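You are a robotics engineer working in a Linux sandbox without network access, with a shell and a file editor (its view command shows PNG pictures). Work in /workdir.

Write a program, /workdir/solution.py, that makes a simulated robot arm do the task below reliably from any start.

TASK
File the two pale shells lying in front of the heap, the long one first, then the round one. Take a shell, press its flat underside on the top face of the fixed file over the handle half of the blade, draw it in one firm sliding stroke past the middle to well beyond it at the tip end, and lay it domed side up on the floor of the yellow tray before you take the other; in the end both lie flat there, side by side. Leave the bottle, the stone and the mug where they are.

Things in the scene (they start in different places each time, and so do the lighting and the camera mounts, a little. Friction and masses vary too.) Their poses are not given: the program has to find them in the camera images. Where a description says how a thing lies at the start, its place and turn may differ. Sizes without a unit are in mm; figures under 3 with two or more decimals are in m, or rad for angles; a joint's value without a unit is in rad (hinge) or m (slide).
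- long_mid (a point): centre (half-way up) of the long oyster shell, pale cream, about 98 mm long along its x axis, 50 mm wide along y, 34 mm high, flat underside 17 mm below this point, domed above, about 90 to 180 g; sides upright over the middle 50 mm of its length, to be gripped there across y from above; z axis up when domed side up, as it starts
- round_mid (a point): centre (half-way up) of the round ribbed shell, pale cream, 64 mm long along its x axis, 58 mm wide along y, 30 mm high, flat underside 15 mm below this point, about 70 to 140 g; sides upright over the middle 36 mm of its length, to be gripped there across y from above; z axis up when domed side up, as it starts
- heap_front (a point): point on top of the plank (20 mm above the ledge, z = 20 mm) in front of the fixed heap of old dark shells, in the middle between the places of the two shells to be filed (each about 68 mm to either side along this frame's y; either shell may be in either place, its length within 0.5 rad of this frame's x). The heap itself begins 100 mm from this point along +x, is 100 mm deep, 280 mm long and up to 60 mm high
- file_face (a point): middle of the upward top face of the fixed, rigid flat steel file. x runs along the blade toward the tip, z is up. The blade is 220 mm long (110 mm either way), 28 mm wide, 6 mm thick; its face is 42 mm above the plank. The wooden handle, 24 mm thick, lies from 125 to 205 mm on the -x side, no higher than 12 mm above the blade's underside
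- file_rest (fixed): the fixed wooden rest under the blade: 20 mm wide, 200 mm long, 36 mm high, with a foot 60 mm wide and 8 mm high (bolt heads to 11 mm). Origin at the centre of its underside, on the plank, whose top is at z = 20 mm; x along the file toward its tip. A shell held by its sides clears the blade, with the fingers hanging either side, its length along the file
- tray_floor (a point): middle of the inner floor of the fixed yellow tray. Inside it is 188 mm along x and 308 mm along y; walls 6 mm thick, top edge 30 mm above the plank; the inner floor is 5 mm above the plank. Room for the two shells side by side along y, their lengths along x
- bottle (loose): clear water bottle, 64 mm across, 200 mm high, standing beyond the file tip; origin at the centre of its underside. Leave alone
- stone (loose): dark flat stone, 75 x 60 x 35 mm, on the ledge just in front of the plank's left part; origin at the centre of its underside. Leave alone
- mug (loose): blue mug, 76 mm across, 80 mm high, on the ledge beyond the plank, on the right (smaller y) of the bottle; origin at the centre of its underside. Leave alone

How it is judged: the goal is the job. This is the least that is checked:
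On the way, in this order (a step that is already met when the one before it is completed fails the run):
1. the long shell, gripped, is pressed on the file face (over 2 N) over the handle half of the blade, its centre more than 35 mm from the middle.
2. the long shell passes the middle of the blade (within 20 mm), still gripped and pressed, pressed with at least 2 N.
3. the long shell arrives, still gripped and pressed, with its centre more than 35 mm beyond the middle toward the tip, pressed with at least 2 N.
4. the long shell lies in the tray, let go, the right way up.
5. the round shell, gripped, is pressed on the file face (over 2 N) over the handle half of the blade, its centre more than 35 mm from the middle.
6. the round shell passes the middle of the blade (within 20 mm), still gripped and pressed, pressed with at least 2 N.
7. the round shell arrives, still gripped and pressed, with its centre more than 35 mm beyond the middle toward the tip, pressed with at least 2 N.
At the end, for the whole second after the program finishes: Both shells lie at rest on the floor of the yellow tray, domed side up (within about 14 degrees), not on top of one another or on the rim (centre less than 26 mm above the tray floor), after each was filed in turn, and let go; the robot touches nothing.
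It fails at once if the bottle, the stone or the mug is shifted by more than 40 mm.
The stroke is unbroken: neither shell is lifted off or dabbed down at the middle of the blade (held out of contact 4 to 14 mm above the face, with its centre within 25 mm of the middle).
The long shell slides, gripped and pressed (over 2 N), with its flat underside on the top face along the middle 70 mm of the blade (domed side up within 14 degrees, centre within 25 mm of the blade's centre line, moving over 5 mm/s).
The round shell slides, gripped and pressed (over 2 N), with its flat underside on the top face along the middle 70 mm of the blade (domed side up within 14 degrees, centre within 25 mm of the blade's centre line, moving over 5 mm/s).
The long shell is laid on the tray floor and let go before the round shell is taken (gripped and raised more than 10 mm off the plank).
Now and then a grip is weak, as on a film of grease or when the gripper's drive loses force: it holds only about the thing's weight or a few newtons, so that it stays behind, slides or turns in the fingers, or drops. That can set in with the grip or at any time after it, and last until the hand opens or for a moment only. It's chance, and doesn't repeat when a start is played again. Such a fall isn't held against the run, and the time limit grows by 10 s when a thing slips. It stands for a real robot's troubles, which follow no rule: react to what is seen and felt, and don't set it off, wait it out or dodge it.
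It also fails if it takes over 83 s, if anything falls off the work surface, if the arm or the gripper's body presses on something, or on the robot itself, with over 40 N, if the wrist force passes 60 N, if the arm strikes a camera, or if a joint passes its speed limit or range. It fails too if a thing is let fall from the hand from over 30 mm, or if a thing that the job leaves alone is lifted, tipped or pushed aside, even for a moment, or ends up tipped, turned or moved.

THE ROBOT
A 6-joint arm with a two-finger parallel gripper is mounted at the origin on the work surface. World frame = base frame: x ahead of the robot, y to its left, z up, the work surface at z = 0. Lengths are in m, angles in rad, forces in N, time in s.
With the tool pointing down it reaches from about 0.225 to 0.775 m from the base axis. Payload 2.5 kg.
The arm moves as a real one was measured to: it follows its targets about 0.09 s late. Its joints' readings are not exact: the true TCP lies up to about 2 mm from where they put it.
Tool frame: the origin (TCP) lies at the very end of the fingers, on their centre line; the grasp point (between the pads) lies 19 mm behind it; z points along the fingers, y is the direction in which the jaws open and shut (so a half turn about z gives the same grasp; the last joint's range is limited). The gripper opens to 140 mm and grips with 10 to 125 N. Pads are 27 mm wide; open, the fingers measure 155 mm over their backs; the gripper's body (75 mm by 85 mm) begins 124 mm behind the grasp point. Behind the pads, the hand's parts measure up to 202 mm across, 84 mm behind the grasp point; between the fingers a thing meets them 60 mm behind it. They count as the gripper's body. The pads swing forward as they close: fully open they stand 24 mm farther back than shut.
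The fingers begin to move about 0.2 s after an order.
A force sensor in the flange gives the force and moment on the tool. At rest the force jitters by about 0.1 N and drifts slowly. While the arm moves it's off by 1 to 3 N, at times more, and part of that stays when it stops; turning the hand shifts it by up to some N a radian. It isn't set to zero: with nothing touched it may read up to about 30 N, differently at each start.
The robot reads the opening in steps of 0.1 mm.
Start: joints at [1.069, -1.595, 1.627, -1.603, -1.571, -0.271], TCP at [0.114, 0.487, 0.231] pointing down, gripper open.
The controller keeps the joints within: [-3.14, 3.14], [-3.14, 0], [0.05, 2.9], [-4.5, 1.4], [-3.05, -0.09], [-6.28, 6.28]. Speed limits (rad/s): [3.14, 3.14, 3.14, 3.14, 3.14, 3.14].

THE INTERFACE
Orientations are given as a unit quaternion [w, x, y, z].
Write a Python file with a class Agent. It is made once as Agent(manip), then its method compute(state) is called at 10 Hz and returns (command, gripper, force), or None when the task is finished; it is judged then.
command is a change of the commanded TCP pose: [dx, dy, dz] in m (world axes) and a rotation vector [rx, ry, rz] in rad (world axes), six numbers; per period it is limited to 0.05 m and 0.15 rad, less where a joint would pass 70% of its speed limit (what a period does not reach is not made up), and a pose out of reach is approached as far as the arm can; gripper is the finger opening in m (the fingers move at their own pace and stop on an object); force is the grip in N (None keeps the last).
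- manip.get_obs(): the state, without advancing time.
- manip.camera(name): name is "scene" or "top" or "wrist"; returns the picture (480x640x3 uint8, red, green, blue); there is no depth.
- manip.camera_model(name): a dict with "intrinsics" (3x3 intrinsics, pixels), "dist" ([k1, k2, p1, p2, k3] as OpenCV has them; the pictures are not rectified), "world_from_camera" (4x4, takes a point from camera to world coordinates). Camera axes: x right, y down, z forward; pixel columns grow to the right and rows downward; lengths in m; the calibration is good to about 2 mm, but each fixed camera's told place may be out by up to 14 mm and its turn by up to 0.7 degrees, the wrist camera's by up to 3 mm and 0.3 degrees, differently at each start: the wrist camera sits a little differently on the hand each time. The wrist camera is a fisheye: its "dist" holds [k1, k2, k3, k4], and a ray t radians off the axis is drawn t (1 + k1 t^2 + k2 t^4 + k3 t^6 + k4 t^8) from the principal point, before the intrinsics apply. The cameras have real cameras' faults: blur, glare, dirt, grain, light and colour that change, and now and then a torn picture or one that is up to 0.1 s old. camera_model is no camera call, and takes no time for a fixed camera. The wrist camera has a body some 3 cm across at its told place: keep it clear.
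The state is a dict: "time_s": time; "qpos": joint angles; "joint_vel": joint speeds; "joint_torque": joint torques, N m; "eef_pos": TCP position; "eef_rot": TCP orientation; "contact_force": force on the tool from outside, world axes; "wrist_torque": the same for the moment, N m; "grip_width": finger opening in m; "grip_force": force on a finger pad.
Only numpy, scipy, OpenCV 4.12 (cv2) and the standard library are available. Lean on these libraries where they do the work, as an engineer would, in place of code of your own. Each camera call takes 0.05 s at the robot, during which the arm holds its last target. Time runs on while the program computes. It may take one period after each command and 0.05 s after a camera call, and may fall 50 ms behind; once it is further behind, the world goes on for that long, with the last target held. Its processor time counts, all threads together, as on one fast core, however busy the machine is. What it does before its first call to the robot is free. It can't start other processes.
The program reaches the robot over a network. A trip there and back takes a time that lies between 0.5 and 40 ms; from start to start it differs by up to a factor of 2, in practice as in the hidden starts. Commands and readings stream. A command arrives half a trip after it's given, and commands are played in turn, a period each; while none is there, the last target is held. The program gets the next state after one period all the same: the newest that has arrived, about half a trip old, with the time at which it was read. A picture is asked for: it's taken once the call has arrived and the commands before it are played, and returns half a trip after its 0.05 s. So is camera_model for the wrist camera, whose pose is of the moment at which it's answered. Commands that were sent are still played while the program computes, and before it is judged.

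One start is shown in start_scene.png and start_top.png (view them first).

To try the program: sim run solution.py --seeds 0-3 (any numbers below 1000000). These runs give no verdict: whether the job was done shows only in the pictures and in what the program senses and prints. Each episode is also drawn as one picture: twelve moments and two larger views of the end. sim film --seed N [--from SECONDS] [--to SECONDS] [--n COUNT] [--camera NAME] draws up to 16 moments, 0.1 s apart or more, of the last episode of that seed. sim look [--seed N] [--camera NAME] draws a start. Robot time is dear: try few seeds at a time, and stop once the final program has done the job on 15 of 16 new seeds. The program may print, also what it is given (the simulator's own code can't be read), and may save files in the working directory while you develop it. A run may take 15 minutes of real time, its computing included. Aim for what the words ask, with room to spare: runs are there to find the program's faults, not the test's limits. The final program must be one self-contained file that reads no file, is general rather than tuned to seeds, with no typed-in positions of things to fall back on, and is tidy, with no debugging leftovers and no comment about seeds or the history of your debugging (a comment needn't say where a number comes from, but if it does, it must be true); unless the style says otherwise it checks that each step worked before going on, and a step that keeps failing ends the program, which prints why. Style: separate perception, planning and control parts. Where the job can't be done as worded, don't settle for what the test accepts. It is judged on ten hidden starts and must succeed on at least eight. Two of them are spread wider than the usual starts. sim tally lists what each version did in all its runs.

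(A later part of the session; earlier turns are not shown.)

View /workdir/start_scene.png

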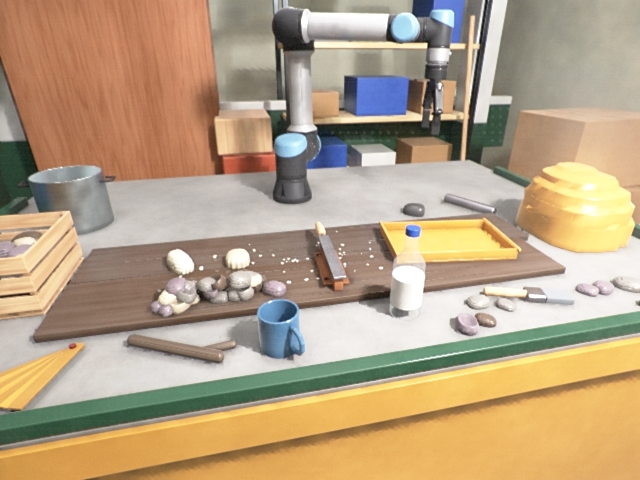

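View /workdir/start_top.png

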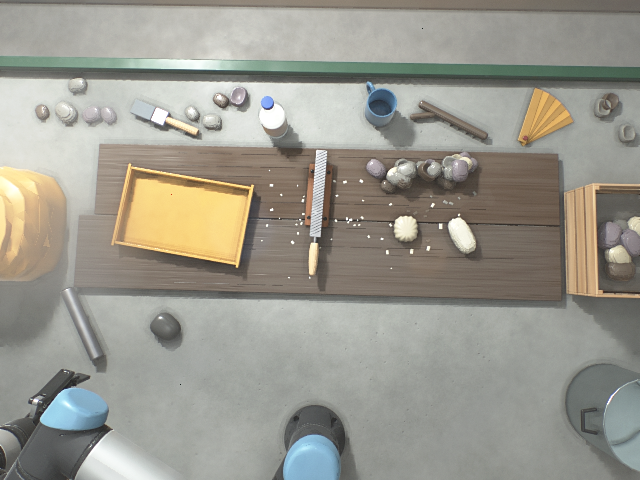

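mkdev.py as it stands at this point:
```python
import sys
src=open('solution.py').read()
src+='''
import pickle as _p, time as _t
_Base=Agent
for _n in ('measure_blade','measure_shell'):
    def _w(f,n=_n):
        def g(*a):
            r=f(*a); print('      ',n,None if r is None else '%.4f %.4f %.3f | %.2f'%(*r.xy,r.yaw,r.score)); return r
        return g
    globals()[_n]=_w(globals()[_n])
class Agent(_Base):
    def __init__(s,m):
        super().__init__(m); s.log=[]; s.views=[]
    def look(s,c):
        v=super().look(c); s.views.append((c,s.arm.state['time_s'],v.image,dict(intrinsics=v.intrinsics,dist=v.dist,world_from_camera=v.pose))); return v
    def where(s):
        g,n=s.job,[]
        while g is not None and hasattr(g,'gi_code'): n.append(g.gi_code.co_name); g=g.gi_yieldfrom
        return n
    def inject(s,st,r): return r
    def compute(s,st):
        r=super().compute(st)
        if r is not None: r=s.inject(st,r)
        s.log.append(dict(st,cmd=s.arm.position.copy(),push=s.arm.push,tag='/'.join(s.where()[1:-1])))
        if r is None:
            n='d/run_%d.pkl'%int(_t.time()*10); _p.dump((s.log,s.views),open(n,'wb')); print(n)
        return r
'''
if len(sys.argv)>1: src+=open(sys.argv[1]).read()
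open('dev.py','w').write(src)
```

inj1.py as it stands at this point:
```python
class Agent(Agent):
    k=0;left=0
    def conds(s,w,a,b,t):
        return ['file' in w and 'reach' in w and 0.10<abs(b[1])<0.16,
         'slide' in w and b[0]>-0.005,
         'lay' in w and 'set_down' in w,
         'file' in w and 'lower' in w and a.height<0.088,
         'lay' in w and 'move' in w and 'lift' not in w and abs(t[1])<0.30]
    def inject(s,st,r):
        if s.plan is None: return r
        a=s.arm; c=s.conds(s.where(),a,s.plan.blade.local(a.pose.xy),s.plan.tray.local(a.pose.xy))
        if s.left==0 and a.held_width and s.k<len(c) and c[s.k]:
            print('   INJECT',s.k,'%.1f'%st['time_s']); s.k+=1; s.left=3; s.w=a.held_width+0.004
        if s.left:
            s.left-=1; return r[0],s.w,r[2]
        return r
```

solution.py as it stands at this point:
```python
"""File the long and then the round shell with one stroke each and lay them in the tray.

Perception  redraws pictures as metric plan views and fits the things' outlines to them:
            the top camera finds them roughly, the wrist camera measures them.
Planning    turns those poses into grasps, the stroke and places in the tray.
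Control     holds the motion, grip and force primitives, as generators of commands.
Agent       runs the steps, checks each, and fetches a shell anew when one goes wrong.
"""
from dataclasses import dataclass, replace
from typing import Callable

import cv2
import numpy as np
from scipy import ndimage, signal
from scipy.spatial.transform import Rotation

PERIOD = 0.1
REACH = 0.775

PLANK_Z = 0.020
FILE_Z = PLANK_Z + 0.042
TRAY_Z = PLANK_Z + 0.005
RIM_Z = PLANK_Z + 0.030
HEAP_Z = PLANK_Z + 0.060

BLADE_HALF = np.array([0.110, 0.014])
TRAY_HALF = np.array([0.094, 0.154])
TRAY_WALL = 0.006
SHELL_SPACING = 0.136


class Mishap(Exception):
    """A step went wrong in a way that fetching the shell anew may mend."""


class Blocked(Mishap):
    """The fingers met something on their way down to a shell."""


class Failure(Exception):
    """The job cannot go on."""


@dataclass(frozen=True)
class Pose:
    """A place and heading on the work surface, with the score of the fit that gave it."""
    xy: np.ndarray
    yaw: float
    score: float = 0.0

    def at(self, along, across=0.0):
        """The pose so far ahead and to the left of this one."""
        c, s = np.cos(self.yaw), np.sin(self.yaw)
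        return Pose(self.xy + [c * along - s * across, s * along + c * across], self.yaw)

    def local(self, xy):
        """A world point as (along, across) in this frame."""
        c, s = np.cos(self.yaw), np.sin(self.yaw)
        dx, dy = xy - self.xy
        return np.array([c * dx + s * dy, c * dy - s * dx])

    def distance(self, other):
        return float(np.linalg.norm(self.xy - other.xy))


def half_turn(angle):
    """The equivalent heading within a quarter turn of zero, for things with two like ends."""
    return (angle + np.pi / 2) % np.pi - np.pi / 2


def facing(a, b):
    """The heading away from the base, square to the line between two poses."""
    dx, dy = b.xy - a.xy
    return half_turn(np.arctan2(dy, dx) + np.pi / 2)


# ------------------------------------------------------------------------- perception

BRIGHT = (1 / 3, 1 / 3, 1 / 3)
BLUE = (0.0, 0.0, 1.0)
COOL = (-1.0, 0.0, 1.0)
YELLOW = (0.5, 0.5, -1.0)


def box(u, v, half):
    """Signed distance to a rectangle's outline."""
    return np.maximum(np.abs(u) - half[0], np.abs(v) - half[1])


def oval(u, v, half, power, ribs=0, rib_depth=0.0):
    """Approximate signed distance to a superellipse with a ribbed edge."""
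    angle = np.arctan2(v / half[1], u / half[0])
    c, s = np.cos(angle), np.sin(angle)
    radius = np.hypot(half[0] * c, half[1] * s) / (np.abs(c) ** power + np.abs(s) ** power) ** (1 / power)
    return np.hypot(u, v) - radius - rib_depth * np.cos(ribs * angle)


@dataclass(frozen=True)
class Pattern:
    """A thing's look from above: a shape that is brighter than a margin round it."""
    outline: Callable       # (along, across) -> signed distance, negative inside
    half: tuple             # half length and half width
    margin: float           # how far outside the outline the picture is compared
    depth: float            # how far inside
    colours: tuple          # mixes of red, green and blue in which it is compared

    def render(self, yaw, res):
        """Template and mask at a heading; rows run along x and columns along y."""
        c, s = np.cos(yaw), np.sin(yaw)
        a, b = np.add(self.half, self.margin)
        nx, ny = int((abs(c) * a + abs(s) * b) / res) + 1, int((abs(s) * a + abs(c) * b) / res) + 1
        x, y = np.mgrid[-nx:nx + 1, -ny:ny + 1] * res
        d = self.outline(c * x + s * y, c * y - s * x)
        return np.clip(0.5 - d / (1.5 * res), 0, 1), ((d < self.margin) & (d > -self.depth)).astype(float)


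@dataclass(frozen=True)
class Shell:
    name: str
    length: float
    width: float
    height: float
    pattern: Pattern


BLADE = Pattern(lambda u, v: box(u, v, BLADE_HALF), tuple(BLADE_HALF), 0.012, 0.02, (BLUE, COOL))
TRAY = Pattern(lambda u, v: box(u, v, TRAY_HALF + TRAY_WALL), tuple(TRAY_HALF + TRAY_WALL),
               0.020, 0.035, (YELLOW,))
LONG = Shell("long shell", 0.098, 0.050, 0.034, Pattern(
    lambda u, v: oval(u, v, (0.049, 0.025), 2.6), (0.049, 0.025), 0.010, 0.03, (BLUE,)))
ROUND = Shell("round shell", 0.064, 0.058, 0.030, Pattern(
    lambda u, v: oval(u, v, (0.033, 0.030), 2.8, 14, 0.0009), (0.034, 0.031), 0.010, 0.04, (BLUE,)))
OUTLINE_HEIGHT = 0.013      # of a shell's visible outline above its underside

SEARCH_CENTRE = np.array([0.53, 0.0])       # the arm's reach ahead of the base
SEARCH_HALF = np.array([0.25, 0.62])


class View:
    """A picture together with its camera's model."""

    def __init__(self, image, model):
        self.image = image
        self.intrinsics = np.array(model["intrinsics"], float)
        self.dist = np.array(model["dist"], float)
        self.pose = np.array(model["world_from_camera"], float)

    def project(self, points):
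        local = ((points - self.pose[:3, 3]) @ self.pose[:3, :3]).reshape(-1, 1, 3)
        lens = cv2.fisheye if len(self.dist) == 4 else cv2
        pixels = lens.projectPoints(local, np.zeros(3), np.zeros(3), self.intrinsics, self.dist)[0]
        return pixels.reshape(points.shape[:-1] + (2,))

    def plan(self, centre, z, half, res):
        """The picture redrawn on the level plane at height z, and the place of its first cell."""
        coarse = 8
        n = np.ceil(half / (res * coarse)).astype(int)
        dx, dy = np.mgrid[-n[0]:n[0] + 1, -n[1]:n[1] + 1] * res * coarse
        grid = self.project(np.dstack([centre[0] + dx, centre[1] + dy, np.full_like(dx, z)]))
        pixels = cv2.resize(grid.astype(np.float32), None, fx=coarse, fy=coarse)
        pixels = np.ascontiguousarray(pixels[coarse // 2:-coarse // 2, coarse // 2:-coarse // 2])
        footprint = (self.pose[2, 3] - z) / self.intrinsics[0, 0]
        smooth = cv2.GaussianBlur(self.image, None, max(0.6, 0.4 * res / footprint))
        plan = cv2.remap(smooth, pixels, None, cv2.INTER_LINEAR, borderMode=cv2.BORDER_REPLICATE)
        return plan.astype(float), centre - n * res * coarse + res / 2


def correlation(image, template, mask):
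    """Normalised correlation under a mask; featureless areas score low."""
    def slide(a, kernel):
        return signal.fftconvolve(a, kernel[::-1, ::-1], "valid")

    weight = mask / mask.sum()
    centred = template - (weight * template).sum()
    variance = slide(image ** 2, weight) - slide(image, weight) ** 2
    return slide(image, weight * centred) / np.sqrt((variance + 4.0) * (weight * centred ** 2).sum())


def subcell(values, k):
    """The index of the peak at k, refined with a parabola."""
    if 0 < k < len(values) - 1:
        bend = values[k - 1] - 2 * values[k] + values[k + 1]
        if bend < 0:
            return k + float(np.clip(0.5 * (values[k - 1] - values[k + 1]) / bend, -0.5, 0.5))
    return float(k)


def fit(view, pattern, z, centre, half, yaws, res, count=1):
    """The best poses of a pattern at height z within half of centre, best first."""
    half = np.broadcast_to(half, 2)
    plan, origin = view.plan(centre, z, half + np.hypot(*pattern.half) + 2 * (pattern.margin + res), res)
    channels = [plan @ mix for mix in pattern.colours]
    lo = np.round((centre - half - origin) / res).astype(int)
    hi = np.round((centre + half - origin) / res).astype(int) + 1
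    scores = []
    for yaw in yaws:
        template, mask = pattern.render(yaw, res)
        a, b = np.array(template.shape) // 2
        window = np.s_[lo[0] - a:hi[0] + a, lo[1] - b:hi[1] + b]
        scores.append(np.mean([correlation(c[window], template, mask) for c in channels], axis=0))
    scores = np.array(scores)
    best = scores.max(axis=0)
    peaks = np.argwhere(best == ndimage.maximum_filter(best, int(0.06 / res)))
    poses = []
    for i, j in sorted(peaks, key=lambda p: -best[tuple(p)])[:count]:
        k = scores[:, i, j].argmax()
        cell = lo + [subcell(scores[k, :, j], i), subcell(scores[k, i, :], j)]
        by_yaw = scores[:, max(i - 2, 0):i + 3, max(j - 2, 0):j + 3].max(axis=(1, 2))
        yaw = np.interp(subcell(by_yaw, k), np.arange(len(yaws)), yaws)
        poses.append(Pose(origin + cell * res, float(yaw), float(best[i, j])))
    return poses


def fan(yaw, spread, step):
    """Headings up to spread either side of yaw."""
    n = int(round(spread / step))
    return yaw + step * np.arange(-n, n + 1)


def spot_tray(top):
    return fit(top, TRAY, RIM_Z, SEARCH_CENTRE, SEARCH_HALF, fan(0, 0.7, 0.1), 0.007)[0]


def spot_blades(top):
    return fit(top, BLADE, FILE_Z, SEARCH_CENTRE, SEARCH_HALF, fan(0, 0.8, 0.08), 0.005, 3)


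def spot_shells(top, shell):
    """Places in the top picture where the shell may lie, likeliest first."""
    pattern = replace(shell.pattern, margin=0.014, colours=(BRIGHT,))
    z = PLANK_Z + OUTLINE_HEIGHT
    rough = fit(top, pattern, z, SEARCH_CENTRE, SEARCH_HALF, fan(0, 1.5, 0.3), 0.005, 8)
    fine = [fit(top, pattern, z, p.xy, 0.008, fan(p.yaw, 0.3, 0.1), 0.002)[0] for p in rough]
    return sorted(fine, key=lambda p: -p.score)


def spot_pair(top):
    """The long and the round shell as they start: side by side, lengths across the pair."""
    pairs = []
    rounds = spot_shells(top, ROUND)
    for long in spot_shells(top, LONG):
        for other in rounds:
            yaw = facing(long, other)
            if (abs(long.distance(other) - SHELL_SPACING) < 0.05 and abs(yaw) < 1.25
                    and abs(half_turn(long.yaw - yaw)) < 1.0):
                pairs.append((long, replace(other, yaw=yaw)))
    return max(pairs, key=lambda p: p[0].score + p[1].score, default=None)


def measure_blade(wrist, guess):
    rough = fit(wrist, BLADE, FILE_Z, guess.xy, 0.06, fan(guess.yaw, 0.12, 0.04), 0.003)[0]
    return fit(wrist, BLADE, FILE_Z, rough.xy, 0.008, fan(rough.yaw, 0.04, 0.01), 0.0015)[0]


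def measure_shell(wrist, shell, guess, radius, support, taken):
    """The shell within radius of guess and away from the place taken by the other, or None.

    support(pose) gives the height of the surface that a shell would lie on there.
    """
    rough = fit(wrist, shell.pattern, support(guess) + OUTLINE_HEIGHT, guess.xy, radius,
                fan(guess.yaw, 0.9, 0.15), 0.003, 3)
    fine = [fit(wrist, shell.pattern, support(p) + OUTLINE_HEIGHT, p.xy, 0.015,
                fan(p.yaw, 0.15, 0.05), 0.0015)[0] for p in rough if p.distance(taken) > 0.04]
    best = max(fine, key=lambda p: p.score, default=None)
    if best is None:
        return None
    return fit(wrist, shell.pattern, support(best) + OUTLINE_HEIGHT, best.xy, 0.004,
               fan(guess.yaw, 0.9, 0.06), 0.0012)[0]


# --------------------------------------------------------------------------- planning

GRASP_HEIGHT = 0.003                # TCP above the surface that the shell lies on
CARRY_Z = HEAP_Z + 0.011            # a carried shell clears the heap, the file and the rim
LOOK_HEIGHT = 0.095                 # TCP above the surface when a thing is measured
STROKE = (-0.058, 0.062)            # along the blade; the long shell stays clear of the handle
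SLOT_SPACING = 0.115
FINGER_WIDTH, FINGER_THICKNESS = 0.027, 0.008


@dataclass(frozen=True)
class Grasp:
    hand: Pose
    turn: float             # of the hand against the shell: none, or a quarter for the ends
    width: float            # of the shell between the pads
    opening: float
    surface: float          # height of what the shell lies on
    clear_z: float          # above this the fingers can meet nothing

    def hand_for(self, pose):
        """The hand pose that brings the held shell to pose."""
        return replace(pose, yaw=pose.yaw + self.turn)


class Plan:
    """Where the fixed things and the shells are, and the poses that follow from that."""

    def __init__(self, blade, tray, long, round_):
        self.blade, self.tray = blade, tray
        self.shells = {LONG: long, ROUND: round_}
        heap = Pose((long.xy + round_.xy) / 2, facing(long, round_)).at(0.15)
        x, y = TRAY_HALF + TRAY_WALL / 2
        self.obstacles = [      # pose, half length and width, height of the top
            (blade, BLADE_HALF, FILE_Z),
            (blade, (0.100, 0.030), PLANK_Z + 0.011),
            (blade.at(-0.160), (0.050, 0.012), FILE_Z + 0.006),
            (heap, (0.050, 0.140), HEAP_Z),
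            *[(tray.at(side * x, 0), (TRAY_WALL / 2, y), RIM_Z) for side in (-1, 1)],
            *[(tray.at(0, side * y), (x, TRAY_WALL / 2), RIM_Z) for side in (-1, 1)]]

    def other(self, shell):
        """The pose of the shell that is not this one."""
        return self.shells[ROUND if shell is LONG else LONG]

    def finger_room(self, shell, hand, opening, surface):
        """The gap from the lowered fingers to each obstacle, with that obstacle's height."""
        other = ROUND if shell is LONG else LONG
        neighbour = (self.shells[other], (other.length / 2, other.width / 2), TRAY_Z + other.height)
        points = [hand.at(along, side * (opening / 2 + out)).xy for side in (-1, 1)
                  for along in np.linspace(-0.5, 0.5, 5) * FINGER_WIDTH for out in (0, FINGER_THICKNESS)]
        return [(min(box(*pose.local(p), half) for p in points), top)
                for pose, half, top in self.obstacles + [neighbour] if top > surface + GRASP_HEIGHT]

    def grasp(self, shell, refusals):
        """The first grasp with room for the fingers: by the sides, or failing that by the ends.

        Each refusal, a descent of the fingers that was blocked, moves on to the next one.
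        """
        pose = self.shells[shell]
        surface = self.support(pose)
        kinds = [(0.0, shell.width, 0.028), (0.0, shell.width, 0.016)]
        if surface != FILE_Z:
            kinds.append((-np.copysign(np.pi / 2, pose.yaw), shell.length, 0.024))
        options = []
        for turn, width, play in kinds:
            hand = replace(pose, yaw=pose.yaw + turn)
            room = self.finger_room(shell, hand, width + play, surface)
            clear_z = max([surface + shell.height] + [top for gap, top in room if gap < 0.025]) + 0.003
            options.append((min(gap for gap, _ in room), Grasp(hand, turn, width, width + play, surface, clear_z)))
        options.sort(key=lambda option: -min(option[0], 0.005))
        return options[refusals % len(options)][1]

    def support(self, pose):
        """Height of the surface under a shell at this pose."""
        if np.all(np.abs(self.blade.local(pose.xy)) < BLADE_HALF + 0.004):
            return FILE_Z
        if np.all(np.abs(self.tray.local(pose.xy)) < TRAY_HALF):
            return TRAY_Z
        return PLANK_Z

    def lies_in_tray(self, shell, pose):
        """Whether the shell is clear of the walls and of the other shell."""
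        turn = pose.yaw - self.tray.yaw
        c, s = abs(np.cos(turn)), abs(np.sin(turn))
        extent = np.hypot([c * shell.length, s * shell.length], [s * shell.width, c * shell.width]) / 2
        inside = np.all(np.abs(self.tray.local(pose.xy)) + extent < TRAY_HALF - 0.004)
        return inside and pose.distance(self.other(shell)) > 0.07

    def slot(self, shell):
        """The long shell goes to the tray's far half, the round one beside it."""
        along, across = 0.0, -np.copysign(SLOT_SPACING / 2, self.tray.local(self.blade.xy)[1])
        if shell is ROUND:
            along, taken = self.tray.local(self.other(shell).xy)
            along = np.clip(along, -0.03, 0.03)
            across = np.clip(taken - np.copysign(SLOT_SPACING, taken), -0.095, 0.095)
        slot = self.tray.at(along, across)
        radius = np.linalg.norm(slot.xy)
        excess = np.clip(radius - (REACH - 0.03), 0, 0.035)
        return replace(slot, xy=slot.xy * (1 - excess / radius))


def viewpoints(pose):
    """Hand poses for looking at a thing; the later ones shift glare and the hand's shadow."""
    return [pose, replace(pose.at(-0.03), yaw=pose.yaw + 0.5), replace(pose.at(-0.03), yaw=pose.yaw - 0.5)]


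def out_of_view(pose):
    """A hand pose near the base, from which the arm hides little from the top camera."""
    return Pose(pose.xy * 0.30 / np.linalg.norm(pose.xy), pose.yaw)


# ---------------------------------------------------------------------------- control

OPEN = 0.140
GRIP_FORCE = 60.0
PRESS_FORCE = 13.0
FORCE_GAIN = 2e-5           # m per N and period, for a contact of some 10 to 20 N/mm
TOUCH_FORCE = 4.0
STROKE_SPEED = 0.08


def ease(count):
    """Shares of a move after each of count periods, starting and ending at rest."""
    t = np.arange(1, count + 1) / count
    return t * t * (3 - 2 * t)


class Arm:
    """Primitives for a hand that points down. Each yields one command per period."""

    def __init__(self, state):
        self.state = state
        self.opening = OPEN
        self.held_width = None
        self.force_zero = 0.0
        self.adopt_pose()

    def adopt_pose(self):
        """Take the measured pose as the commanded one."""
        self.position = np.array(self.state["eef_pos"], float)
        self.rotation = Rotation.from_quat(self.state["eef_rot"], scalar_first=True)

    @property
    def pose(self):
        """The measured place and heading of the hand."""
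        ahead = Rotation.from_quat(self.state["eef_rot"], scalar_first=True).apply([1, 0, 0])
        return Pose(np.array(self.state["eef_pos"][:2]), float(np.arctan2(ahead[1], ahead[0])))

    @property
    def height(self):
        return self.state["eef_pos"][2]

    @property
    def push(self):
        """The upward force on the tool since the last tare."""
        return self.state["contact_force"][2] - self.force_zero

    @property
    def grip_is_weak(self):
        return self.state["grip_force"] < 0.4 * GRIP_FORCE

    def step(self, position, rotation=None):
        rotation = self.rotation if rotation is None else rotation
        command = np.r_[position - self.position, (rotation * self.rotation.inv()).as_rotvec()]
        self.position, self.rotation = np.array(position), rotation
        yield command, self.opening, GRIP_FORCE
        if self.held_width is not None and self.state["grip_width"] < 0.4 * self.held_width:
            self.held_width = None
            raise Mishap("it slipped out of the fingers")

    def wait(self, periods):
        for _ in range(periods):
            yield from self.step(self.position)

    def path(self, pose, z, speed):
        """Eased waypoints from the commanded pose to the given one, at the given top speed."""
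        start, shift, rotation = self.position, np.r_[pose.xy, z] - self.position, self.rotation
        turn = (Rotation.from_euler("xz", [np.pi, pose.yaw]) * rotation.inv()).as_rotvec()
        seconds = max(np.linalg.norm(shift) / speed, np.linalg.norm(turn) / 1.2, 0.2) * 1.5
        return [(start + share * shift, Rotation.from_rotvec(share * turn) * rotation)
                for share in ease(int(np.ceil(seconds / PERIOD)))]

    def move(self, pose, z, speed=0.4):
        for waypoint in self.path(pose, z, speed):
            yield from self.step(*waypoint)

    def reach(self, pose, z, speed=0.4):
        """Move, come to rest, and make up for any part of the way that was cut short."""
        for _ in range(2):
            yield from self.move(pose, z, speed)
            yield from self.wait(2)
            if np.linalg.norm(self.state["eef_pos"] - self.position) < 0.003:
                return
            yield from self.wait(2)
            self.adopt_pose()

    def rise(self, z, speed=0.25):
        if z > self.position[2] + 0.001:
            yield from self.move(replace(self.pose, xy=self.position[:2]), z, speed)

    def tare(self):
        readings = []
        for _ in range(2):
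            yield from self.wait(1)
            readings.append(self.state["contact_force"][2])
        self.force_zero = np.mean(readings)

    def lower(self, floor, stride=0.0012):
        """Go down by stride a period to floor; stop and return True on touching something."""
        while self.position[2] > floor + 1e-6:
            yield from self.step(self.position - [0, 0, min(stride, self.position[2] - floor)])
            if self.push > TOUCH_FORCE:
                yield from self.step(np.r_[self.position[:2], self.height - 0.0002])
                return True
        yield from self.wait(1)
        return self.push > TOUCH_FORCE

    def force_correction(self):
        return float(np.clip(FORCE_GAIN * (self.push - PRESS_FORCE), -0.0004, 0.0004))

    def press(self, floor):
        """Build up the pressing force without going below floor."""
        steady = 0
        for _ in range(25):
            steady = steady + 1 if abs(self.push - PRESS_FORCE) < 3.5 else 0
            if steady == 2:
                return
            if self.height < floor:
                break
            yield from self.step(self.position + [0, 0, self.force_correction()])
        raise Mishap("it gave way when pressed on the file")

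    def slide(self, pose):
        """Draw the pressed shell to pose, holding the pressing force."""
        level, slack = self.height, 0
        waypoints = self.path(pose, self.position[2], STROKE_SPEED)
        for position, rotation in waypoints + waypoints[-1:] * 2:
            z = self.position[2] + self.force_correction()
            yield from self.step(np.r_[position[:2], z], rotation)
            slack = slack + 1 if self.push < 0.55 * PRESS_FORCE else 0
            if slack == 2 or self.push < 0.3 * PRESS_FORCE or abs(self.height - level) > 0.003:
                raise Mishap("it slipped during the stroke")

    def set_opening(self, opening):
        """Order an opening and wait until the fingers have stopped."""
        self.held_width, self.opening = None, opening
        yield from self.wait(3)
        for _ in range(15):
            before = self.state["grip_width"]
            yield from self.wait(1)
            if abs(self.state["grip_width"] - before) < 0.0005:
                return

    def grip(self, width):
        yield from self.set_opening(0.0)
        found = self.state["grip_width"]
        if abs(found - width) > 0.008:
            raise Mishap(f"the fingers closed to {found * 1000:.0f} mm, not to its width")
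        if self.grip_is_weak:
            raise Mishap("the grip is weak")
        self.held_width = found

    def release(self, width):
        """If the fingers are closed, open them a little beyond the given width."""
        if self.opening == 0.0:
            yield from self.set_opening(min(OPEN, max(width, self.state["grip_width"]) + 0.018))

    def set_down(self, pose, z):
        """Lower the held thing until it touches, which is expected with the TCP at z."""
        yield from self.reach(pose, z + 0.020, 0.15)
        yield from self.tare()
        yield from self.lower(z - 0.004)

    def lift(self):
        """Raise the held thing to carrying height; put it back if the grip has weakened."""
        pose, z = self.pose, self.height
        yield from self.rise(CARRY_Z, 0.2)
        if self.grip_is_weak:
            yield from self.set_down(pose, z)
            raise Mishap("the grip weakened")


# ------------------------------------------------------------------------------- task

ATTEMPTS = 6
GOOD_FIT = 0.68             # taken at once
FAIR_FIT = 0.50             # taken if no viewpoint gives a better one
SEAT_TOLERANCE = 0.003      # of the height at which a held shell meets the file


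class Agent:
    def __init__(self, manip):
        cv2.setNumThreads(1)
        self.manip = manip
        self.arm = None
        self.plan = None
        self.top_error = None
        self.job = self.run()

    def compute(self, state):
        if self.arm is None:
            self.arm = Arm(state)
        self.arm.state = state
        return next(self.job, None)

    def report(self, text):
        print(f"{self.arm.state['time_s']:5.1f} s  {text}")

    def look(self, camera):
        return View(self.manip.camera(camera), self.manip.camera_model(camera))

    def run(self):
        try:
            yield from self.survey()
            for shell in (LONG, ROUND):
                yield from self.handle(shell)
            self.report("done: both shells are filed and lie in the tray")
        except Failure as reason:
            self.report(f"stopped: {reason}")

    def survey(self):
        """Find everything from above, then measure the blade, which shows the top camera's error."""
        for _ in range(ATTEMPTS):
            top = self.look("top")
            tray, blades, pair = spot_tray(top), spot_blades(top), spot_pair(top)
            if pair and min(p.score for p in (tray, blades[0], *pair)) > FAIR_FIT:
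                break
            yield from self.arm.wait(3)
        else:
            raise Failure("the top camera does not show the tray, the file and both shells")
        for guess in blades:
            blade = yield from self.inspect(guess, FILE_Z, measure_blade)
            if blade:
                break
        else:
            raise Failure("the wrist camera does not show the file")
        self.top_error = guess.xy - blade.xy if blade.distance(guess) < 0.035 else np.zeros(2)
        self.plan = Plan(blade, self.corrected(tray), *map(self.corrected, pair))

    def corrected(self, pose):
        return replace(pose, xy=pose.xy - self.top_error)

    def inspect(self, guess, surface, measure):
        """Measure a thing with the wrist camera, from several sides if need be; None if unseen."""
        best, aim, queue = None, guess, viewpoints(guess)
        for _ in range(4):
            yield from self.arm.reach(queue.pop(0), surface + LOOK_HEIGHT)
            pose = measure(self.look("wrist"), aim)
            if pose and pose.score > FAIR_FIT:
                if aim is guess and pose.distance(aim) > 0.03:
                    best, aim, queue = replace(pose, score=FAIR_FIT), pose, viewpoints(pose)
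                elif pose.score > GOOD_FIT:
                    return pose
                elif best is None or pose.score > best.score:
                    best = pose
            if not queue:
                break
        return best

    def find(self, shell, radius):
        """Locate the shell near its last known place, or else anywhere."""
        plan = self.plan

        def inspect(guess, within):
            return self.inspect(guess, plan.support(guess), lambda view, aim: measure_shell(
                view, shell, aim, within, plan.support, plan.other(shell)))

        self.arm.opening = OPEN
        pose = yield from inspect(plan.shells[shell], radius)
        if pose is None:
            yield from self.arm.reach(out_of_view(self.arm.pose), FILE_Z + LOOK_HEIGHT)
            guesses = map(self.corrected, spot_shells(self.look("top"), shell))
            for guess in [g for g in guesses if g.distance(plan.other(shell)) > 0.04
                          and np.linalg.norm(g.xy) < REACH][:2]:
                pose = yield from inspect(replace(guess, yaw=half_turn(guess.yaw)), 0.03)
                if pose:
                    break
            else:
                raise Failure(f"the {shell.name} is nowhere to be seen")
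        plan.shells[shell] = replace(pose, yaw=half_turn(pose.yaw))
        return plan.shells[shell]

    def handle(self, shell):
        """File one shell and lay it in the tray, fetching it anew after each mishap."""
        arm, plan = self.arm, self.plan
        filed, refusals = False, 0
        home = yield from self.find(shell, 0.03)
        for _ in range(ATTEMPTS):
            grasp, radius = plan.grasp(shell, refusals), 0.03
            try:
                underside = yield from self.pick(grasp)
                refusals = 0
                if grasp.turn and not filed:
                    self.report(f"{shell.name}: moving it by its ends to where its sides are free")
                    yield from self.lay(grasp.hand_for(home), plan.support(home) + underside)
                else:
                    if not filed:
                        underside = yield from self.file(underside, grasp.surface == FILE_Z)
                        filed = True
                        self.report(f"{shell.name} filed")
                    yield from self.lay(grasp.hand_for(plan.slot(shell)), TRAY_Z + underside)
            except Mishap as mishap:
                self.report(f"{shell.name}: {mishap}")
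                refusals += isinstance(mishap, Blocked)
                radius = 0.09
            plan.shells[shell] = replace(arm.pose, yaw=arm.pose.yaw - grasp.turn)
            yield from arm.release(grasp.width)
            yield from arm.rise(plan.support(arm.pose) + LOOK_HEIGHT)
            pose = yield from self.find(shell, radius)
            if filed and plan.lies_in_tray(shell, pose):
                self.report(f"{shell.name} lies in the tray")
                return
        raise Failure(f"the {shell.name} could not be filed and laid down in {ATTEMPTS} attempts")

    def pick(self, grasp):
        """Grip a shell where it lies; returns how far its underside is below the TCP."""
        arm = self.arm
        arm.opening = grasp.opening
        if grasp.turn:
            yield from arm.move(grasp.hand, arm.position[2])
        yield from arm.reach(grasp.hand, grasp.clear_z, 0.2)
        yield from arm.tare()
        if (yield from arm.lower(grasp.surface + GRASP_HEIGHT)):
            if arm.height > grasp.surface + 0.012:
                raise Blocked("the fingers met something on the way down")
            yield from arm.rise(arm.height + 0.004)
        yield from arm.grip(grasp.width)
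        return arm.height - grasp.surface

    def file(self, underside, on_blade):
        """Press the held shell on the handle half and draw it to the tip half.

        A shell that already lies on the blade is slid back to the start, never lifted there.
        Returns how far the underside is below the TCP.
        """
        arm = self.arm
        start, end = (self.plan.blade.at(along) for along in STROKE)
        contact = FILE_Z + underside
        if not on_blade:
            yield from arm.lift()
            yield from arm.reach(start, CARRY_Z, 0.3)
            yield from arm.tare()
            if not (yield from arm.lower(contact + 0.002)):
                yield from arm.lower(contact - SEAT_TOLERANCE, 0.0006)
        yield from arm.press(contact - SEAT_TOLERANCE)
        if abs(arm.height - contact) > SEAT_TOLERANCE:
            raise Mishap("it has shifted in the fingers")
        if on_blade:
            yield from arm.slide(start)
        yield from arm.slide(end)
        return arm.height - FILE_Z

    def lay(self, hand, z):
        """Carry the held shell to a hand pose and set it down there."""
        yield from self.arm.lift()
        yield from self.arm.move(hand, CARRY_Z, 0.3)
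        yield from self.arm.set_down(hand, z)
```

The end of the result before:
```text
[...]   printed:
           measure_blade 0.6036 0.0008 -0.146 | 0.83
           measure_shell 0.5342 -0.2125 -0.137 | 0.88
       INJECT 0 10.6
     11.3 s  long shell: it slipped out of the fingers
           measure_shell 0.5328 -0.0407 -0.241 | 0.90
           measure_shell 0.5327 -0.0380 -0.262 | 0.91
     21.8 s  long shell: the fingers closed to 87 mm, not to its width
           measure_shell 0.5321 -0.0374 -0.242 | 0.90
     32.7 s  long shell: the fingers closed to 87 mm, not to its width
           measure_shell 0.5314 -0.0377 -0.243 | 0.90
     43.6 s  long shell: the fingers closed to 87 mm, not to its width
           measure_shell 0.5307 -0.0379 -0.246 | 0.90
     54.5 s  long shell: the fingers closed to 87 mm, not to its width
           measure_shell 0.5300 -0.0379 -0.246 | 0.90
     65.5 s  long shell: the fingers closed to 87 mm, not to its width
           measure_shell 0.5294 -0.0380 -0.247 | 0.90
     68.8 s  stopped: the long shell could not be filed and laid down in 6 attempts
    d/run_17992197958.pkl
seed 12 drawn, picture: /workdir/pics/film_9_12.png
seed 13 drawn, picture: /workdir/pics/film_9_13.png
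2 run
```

```bash
cd /workdir; python3 - <<'E'
s=open('solution.py').read()
def rep(a,b):
    global s
    assert s.count(a)==1,a
    s=s.replace(a,b)
rep('''GRASP_HEIGHT = 0.003                # TCP above the surface that the shell lies on
''','''TIP_HEIGHT = 0.0055                 # gripping finger tips above the shell's underside
''')
rep('''FINGER_WIDTH, FINGER_THICKNESS = 0.027, 0.008
''','''FINGER_WIDTH, FINGER_THICKNESS = 0.027, 0.008
FINGER_SWING = 0.114                # radius of an arc that sets fully open pads 24 mm back
''')
rep('''    def hand_for(self, pose):''','''    @property
    def z(self):
        """TCP height for the grip; the wider the fingers stand, the farther behind it they end."""
        setback = FINGER_SWING - np.sqrt(FINGER_SWING ** 2 - (self.width / 2) ** 2)
        return self.surface + TIP_HEIGHT - setback

    def hand_for(self, pose):''')
rep('surface + GRASP_HEIGHT]','surface + TIP_HEIGHT]')
rep('shell.length, 0.024))','0.94 * shell.length, 0.030))')
rep('''        if (yield from arm.lower(grasp.surface + GRASP_HEIGHT)):
            if arm.height > grasp.surface + 0.012:''','''        if (yield from arm.lower(grasp.z)):
            if arm.height > grasp.z + 0.009:''')
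rep('''        if self.held_width is not None and self.state["grip_width"] < 0.4 * self.held_width:
            self.held_width = None
''','''        if self.holding and self.state["grip_width"] < self.opening + 0.003:
            self.holding = False
''')
rep('        self.held_width = None\n        self.force_zero','        self.closed = self.holding = False\n        self.force_zero')
rep('self.held_width, self.opening = None, opening','self.holding, self.opening = False, opening')
rep('''        yield from self.set_opening(0.0)
''','''        self.closed = True
        yield from self.set_opening(width - 0.025)
''')
rep('self.held_width = found','self.holding = True')
rep('''        if self.opening == 0.0:
''','''        if self.closed:
            self.closed = False
''')
rep('/ 1.2, 0.2)','/ 1.4, 0.2)')
open('solution.py','w').write(s)
E
sed -i 's/a.held_width and/a.holding and/; s/a.held_width+0.004/st["grip_width"]+0.004/' inj1.py
python3 mkdev.py inj1.py; sim run dev.py --seeds 12-13
```

```text
seed 12: stopped at 64.34 s: the force at the wrist passed 60 N (64.34 s, 1.25 s of it while the program computed)
  peaks (forces smoothed over 0.04 s; joint_speed as a share of its limit): {'wrist_N': 62.96, 'joint_speed': 0.44}
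  printed:
           measure_blade 0.5946 0.0353 -0.197 | 0.82
           measure_shell 0.5250 -0.2180 -0.159 | 0.87
       INJECT 0 10.5
     11.2 s  long shell: it slipped out of the fingers
           measure_shell 0.5380 -0.0115 -0.192 | 0.88
           measure_shell 0.5378 -0.0103 -0.203 | 0.89
     20.9 s  long shell: moving it by its ends to where its sides are free
     21.3 s  long shell: it slipped out of the fingers
           measure_shell 0.5381 -0.0103 -0.221 | 0.89
     31.1 s  long shell: moving it by its ends to where its sides are free
           measure_shell 0.5262 -0.2173 -0.155 | 0.87
       INJECT 1 50.1
     50.4 s  long shell: it slipped during the stroke
           measure_shell 0.6134 0.0338 -0.214 | 0.79
     61.4 s  long shell filed
       INJECT 2 63.8
seed 13: stopped at 54.77 s: the force at the wrist passed 60 N (54.77 s, 1.0 s of it while the program computed)
  peaks (forces smoothed over 0.04 s; joint_speed as a share of its limit): {'wrist_N': 63.99, 'joint_speed': 0.44}
  printed:
           measure_blade 0.6036 0.0008 -0.146 | 0.83
           measure_shell 0.5342 -0.2125 -0.137 | 0.88
       INJECT 0 10.3
     11.0 s  long shell: it slipped out of the fingers
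           measure_shell 0.5326 -0.0407 -0.243 | 0.90
           measure_shell 0.5326 -0.0380 -0.263 | 0.91
     21.8 s  long shell: moving it by its ends to where its sides are free
           measure_shell 0.5353 -0.2111 -0.171 | 0.88
       INJECT 1 40.4
     40.7 s  long shell: it slipped during the stroke
           measure_shell 0.6210 -0.0023 -0.151 | 0.78
     51.8 s  long shell filed
       INJECT 2 54.3
seed 12 drawn, picture: /workdir/pics/film_11_12.png
seed 13 drawn, picture: /workdir/pics/film_11_13.png
2 run
```

```bash
cd /workdir; sim film --seed 13 --from 54.0 --to 54.8 --n 9 --camera wrist; sim film --seed 12 --from 20.5 --to 21.6 --n 12 --camera wrist
```

```text
picture: /workdir/pics/part_1_13.png
picture: /workdir/pics/part_2_12.png
```

View /workdir/pics/part_1_13.png

View /workdir/pics/part_2_12.png

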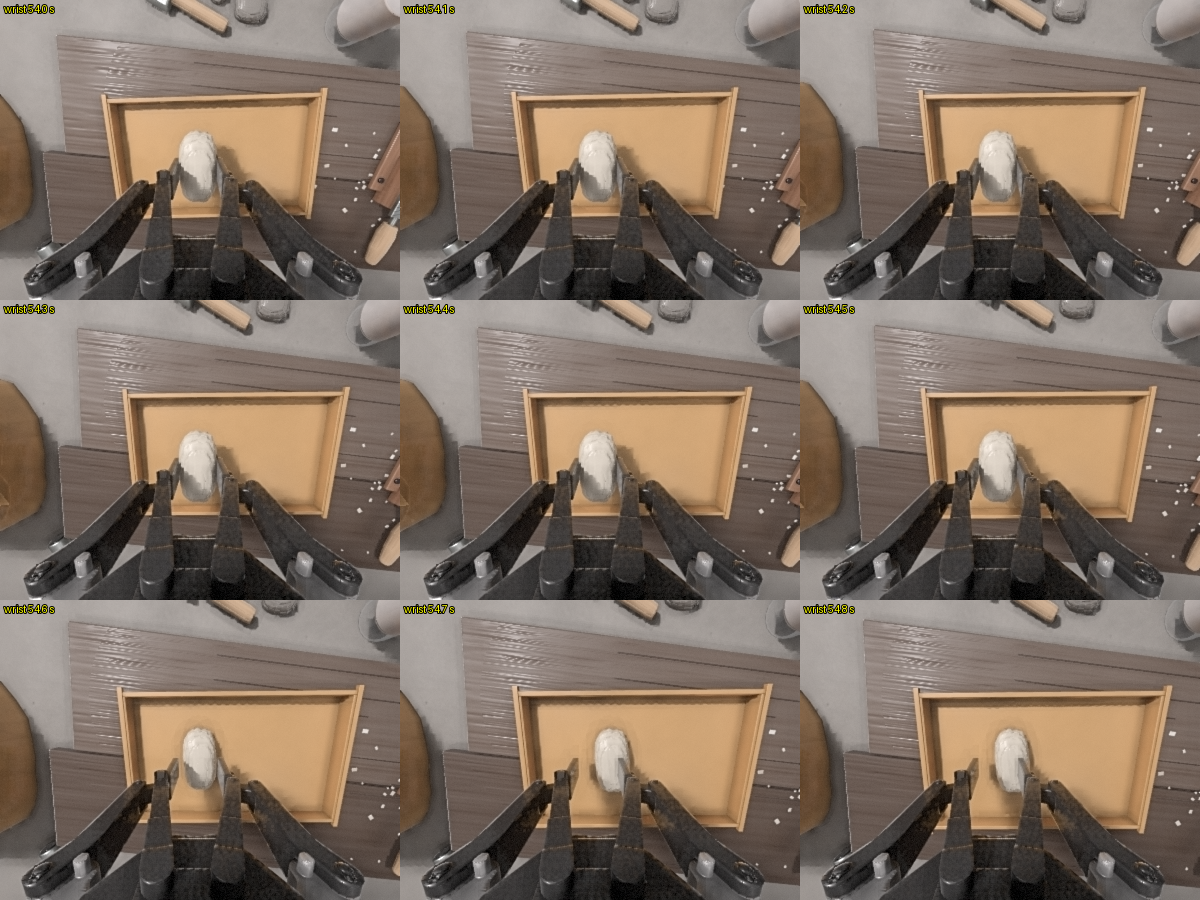

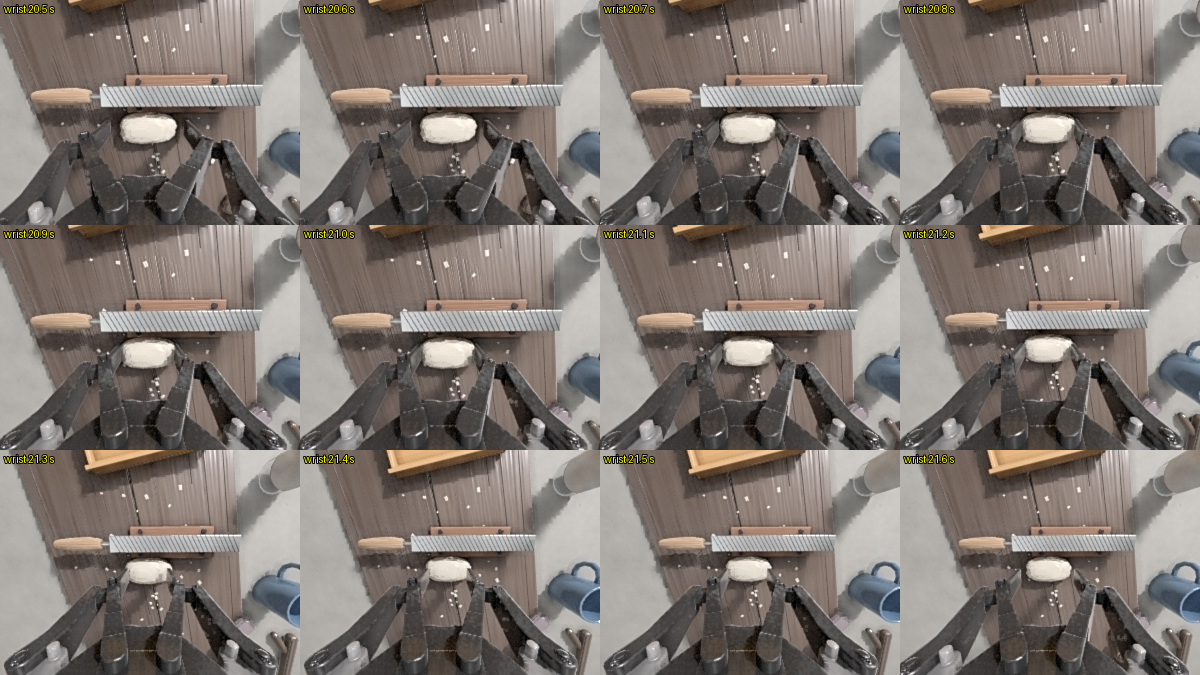

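```bash
cd /workdir; python3 - <<'E'
s=open('solution.py').read()
def rep(a,b):
    global s
    assert s.count(a)==1,a
    s=s.replace(a,b)
rep('''        """Lower the held thing until it touches, which is expected with the TCP at z."""
        yield from self.reach(pose, z + 0.020, 0.15)
''','''        """Lower the held shell until it touches, which is expected with the TCP at z.

        The fast part ends high enough that the fingers would not strike a fallen shell.
        """
        yield from self.reach(pose, min(z + LONG.height + 0.003, CARRY_Z), 0.15)
''')
rep('GRIP_FORCE = 60.0','GRIP_FORCE = 45.0')
rep('TIP_HEIGHT = 0.0055  ','TIP_HEIGHT = 0.005   ')
open('solution.py','w').write(s)
s=open('mkdev.py').read()
s=s.replace("    def inject(s","""    def report(s,t):
        super().report(t)
        if ':' in t and 'done' not in t:
            for l in s.log[-9:]: print('         %.1f %s z %.1f push %.1f w %.1f gf %.1f'%(l['time_s'],l['tag'],l['eef_pos'][2]*1e3,l['push'],l['grip_width']*1e3,l['grip_force']))
    def inject(s""")
open('mkdev.py','w').write(s)
s=open('inj1.py').read()
s=s.replace("k=0;","k=2;")
open('inj1.py','w').write(s)
E
python3 mkdev.py inj1.py; sim run dev.py --seeds 14-16
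```

```text
seed 14: ran (53.43 s, 1.84 s of it while the program computed)
  peaks (forces smoothed over 0.04 s; joint_speed as a share of its limit): {'wrist_N': 24.48, 'joint_speed': 0.43}
  printed:
           measure_blade 0.6024 0.1080 0.212 | 0.79
           measure_shell 0.4920 0.2579 0.024 | 0.90
     16.7 s  long shell filed
       INJECT 2 20.2
     20.9 s  long shell: it slipped out of the fingers
             20.0 handle/lay/move z 90.9 push 0.5 w 48.5 gf 46.0
             20.1 handle/lay/move z 90.8 push 0.1 w 48.5 gf 46.0
             20.2 handle/lay/set_down/reach/move z 90.8 push 0.1 w 48.5 gf 46.0
             20.3 handle/lay/set_down/reach/move z 90.2 push 0.7 w 48.5 gf 46.0
             20.4 handle/lay/set_down/reach/move z 85.8 push 1.5 w 48.5 gf 46.0
             20.5 handle/lay/set_down/reach/move z 77.5 push 0.6 w 52.5 gf 0.0
             20.6 handle/lay/set_down/reach/wait z 69.2 push -0.1 w 52.5 gf 0.0
             20.7 handle/lay/set_down/reach/wait z 65.1 push 0.7 w 52.5 gf 0.0
             20.8 handle/lay/set_down/tare/wait z 64.6 push 1.1 w 34.3 gf 0.0
           measure_shell 0.4776 -0.4763 -0.190 | 0.88
     22.5 s  long shell lies in the tray
           measure_shell 0.4557 0.3806 0.262 | 0.91
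       INJECT 3 33.4
     34.6 s  round shell: it has shifted in the fingers
             33.7 handle/file/lower z 83.7 push 2.1 w 60.4 gf 0.0
             33.8 handle/file/lower z 82.5 push 1.9 w 60.4 gf 0.0
             33.9 handle/file/lower z 81.4 push 1.9 w 60.4 gf 0.0
             34.0 handle/file/lower z 81.1 push 23.5 w 55.5 gf 47.4
             34.1 handle/file/press z 81.2 push 19.8 w 55.5 gf 47.1
             34.2 handle/file/press z 81.3 push 4.9 w 55.3 gf 45.9
             34.3 handle/file/press z 81.4 push 5.4 w 55.3 gf 45.9
             34.4 handle/file/press z 81.3 push 8.2 w 55.3 gf 46.1
             34.5 handle/file/press z 81.3 push 10.0 w 55.3 gf 46.3
           measure_shell 0.5457 0.0965 0.217 | 0.80
     44.2 s  round shell filed
       INJECT 4 46.1
     46.8 s  round shell: it slipped out of the fingers
             45.9 handle/lay/move z 90.9 push -1.1 w 56.4 gf 46.3
             46.0 handle/lay/move z 90.9 push -0.6 w 56.4 gf 46.3
             46.1 handle/lay/move z 90.9 push -1.0 w 56.4 gf 46.3
             46.2 handle/lay/move z 90.9 push -1.3 w 56.4 gf 46.3
             46.3 handle/lay/move z 90.9 push -2.7 w 56.4 gf 46.3
             46.4 handle/lay/move z 91.0 push -0.9 w 60.4 gf 0.1
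             46.5 handle/lay/move z 91.0 push -0.6 w 60.4 gf 0.0
             46.6 handle/lay/move z 91.0 push -0.4 w 60.4 gf 0.0
             46.7 handle/lay/move z 91.0 push 0.1 w 42.2 gf 0.0
           measure_shell 0.4615 -0.3032 -0.147 | 0.60
           measure_shell 0.5495 -0.3194 -0.204 | 0.52
           measure_shell 0.5571 -0.3190 -0.148 | 0.49
           measure_shell 0.5135 -0.3137 -0.227 | 0.55
     51.8 s  round shell lies in the tray
     51.8 s  done: both shells are filed and lie in the tray
    d/run_17992199730.pkl
seed 15: ran (63.43 s, 2.04 s of it while the program computed)
  peaks (forces smoothed over 0.04 s; joint_speed as a share of its limit): {'wrist_N': 26.53, 'joint_speed': 0.44}
  printed:
           measure_blade 0.5469 -0.0069 -0.276 | 0.72
           measure_shell 0.5077 0.2882 -0.282 | 0.90
     18.2 s  long shell filed
       INJECT 2 20.8
     21.5 s  long shell: it slipped out of the fingers
             20.6 handle/lay/move z 90.8 push 0.0 w 48.5 gf 46.0
             20.7 handle/lay/move z 90.9 push -0.4 w 48.5 gf 46.0
             20.8 handle/lay/set_down/reach/move z 90.8 push -0.6 w 48.5 gf 46.0
             20.9 handle/lay/set_down/reach/move z 90.2 push 0.2 w 48.5 gf 46.0
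             21.0 handle/lay/set_down/reach/move z 85.8 push 0.4 w 48.5 gf 46.0
             21.1 handle/lay/set_down/reach/move z 77.4 push -0.0 w 52.5 gf 0.0
             21.2 handle/lay/set_down/reach/wait z 69.1 push 0.1 w 52.5 gf 0.0
             21.3 handle/lay/set_down/reach/wait z 64.9 push 0.5 w 52.5 gf 0.0
             21.4 handle/lay/set_down/tare/wait z 64.4 push 1.0 w 34.3 gf 0.0
           measure_shell 0.5104 -0.4421 0.157 | 0.88
     23.1 s  long shell lies in the tray
           measure_shell 0.4554 0.1665 -0.331 | 0.90
       INJECT 3 32.6
     33.8 s  round shell: it has shifted in the fingers
             32.9 handle/file/lower z 83.7 push 1.1 w 60.5 gf 0.0
             33.0 handle/file/lower z 82.6 push 0.6 w 60.5 gf 0.0
             33.1 handle/file/lower z 81.4 push 1.5 w 60.5 gf 0.0
             33.2 handle/file/lower z 81.1 push 24.2 w 55.5 gf 47.0
             33.3 handle/file/press z 81.1 push 19.7 w 55.5 gf 46.7
             33.4 handle/file/press z 81.3 push 4.3 w 55.5 gf 45.5
             33.5 handle/file/press z 81.3 push 5.0 w 55.5 gf 45.5
             33.6 handle/file/press z 81.3 push 8.5 w 55.5 gf 45.7
             33.7 handle/file/press z 81.3 push 10.9 w 55.5 gf 45.9
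           measure_shell 0.4955 0.0118 -0.274 | 0.77
     43.1 s  round shell filed
       INJECT 4 44.1
     44.8 s  round shell: it slipped out of the fingers
             43.9 handle/lay/move z 90.9 push -2.9 w 56.4 gf 45.7
             44.0 handle/lay/move z 90.9 push -3.1 w 56.4 gf 45.7
             44.1 handle/lay/move z 90.9 push -1.6 w 56.4 gf 45.7
             44.2 handle/lay/move z 90.9 push -1.1 w 56.4 gf 45.7
             44.3 handle/lay/move z 90.9 push -2.1 w 56.4 gf 45.7
             44.4 handle/lay/move z 91.1 push -2.2 w 60.4 gf 0.0
             44.5 handle/lay/move z 91.0 push -0.1 w 60.4 gf 0.0
             44.6 handle/lay/move z 91.0 push -0.9 w 60.4 gf 0.0
             44.7 handle/lay/move z 91.0 push -1.7 w 42.2 gf 0.0
           measure_shell 0.5510 -0.1934 0.089 | 0.76
           measure_shell 0.5503 -0.1947 0.101 | 0.85
           measure_shell 0.4927 -0.3275 0.141 | 0.90
     61.9 s  round shell lies in the tray
     61.9 s  done: both shells are filed and lie in the tray
    d/run_17992199745.pkl
seed 16: ran (66.03 s, 1.63 s of it while the program computed)
  peaks (forces smoothed over 0.04 s; joint_speed as a share of its limit): {'wrist_N': 30.54, 'joint_speed': 0.44}
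  printed:
           measure_blade 0.5083 0.0364 -0.096 | 0.78
           measure_shell 0.4518 -0.3388 0.491 | 0.90
     18.4 s  long shell filed
       INJECT 2 20.4
     21.1 s  long shell: it slipped out of the fingers
             20.2 handle/lay/move z 90.8 push -1.7 w 48.5 gf 46.3
             20.3 handle/lay/move z 90.8 push 0.1 w 48.5 gf 46.3
             20.4 handle/lay/set_down/reach/move z 90.8 push -0.3 w 48.5 gf 46.3
             20.5 handle/lay/set_down/reach/move z 90.3 push 0.6 w 48.5 gf 46.3
             20.6 handle/lay/set_down/reach/move z 86.3 push 0.9 w 48.5 gf 46.3
             20.7 handle/lay/set_down/reach/move z 78.2 push 2.0 w 52.5 gf 0.0
             20.8 handle/lay/set_down/reach/wait z 69.7 push 0.8 w 52.5 gf 0.0
             20.9 handle/lay/set_down/reach/wait z 65.2 push 1.2 w 52.5 gf 0.0
             21.0 handle/lay/set_down/tare/wait z 64.5 push 1.9 w 36.4 gf 0.0
           measure_shell 0.5675 0.3408 0.059 | 0.87
     22.7 s  long shell lies in the tray
           measure_shell 0.4756 -0.4774 0.782 | 0.94
       INJECT 3 34.9
     36.1 s  round shell: it has shifted in the fingers
             35.2 handle/file/lower z 83.8 push 1.5 w 60.4 gf 0.0
             35.3 handle/file/lower z 82.7 push 2.0 w 60.4 gf 0.0
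             35.4 handle/file/lower z 81.5 push 1.9 w 60.4 gf 0.0
             35.5 handle/file/lower z 81.1 push 27.1 w 55.5 gf 46.4
             35.6 handle/file/press z 81.1 push 26.2 w 55.5 gf 46.4
             35.7 handle/file/press z 81.4 push 4.6 w 55.5 gf 44.6
             35.8 handle/file/press z 81.4 push 3.5 w 55.5 gf 44.7
             35.9 handle/file/press z 81.4 push 7.3 w 55.5 gf 45.0
             36.0 handle/file/press z 81.3 push 10.9 w 55.5 gf 45.3
           measure_shell 0.4506 0.0433 -0.102 | 0.77
     45.6 s  round shell filed
       INJECT 4 46.0
     46.7 s  round shell: it slipped out of the fingers
             45.8 handle/lay/lift/rise/move z 67.4 push -1.7 w 56.4 gf 46.4
             45.9 handle/lay/lift/rise/move z 76.2 push -2.1 w 56.4 gf 46.4
             46.0 handle/lay/move z 85.3 push -0.9 w 56.4 gf 46.4
             46.1 handle/lay/move z 90.2 push -0.8 w 56.4 gf 46.4
             46.2 handle/lay/move z 90.9 push -1.0 w 56.4 gf 46.4
             46.3 handle/lay/move z 91.0 push 0.8 w 60.4 gf 0.0
             46.4 handle/lay/move z 91.0 push -0.1 w 60.4 gf 0.0
             46.5 handle/lay/move z 91.0 push 1.7 w 60.4 gf 0.0
             46.6 handle/lay/move z 91.0 push 3.3 w 44.2 gf 0.0
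           measure_shell 0.5766 0.0869 0.031 | 0.72
           measure_shell 0.5791 0.0917 0.101 | 0.79
           measure_shell 0.5676 0.2300 0.152 | 0.88
     64.5 s  round shell lies in the tray
     64.5 s  done: both shells are filed and lie in the tray
    d/run_17992199759.pkl
seed 14 drawn, picture: /workdir/pics/film_14_14.png
seed 15 drawn, picture: /workdir/pics/film_14_15.png
seed 16 drawn, picture: /workdir/pics/film_14_16.png
3 run
```

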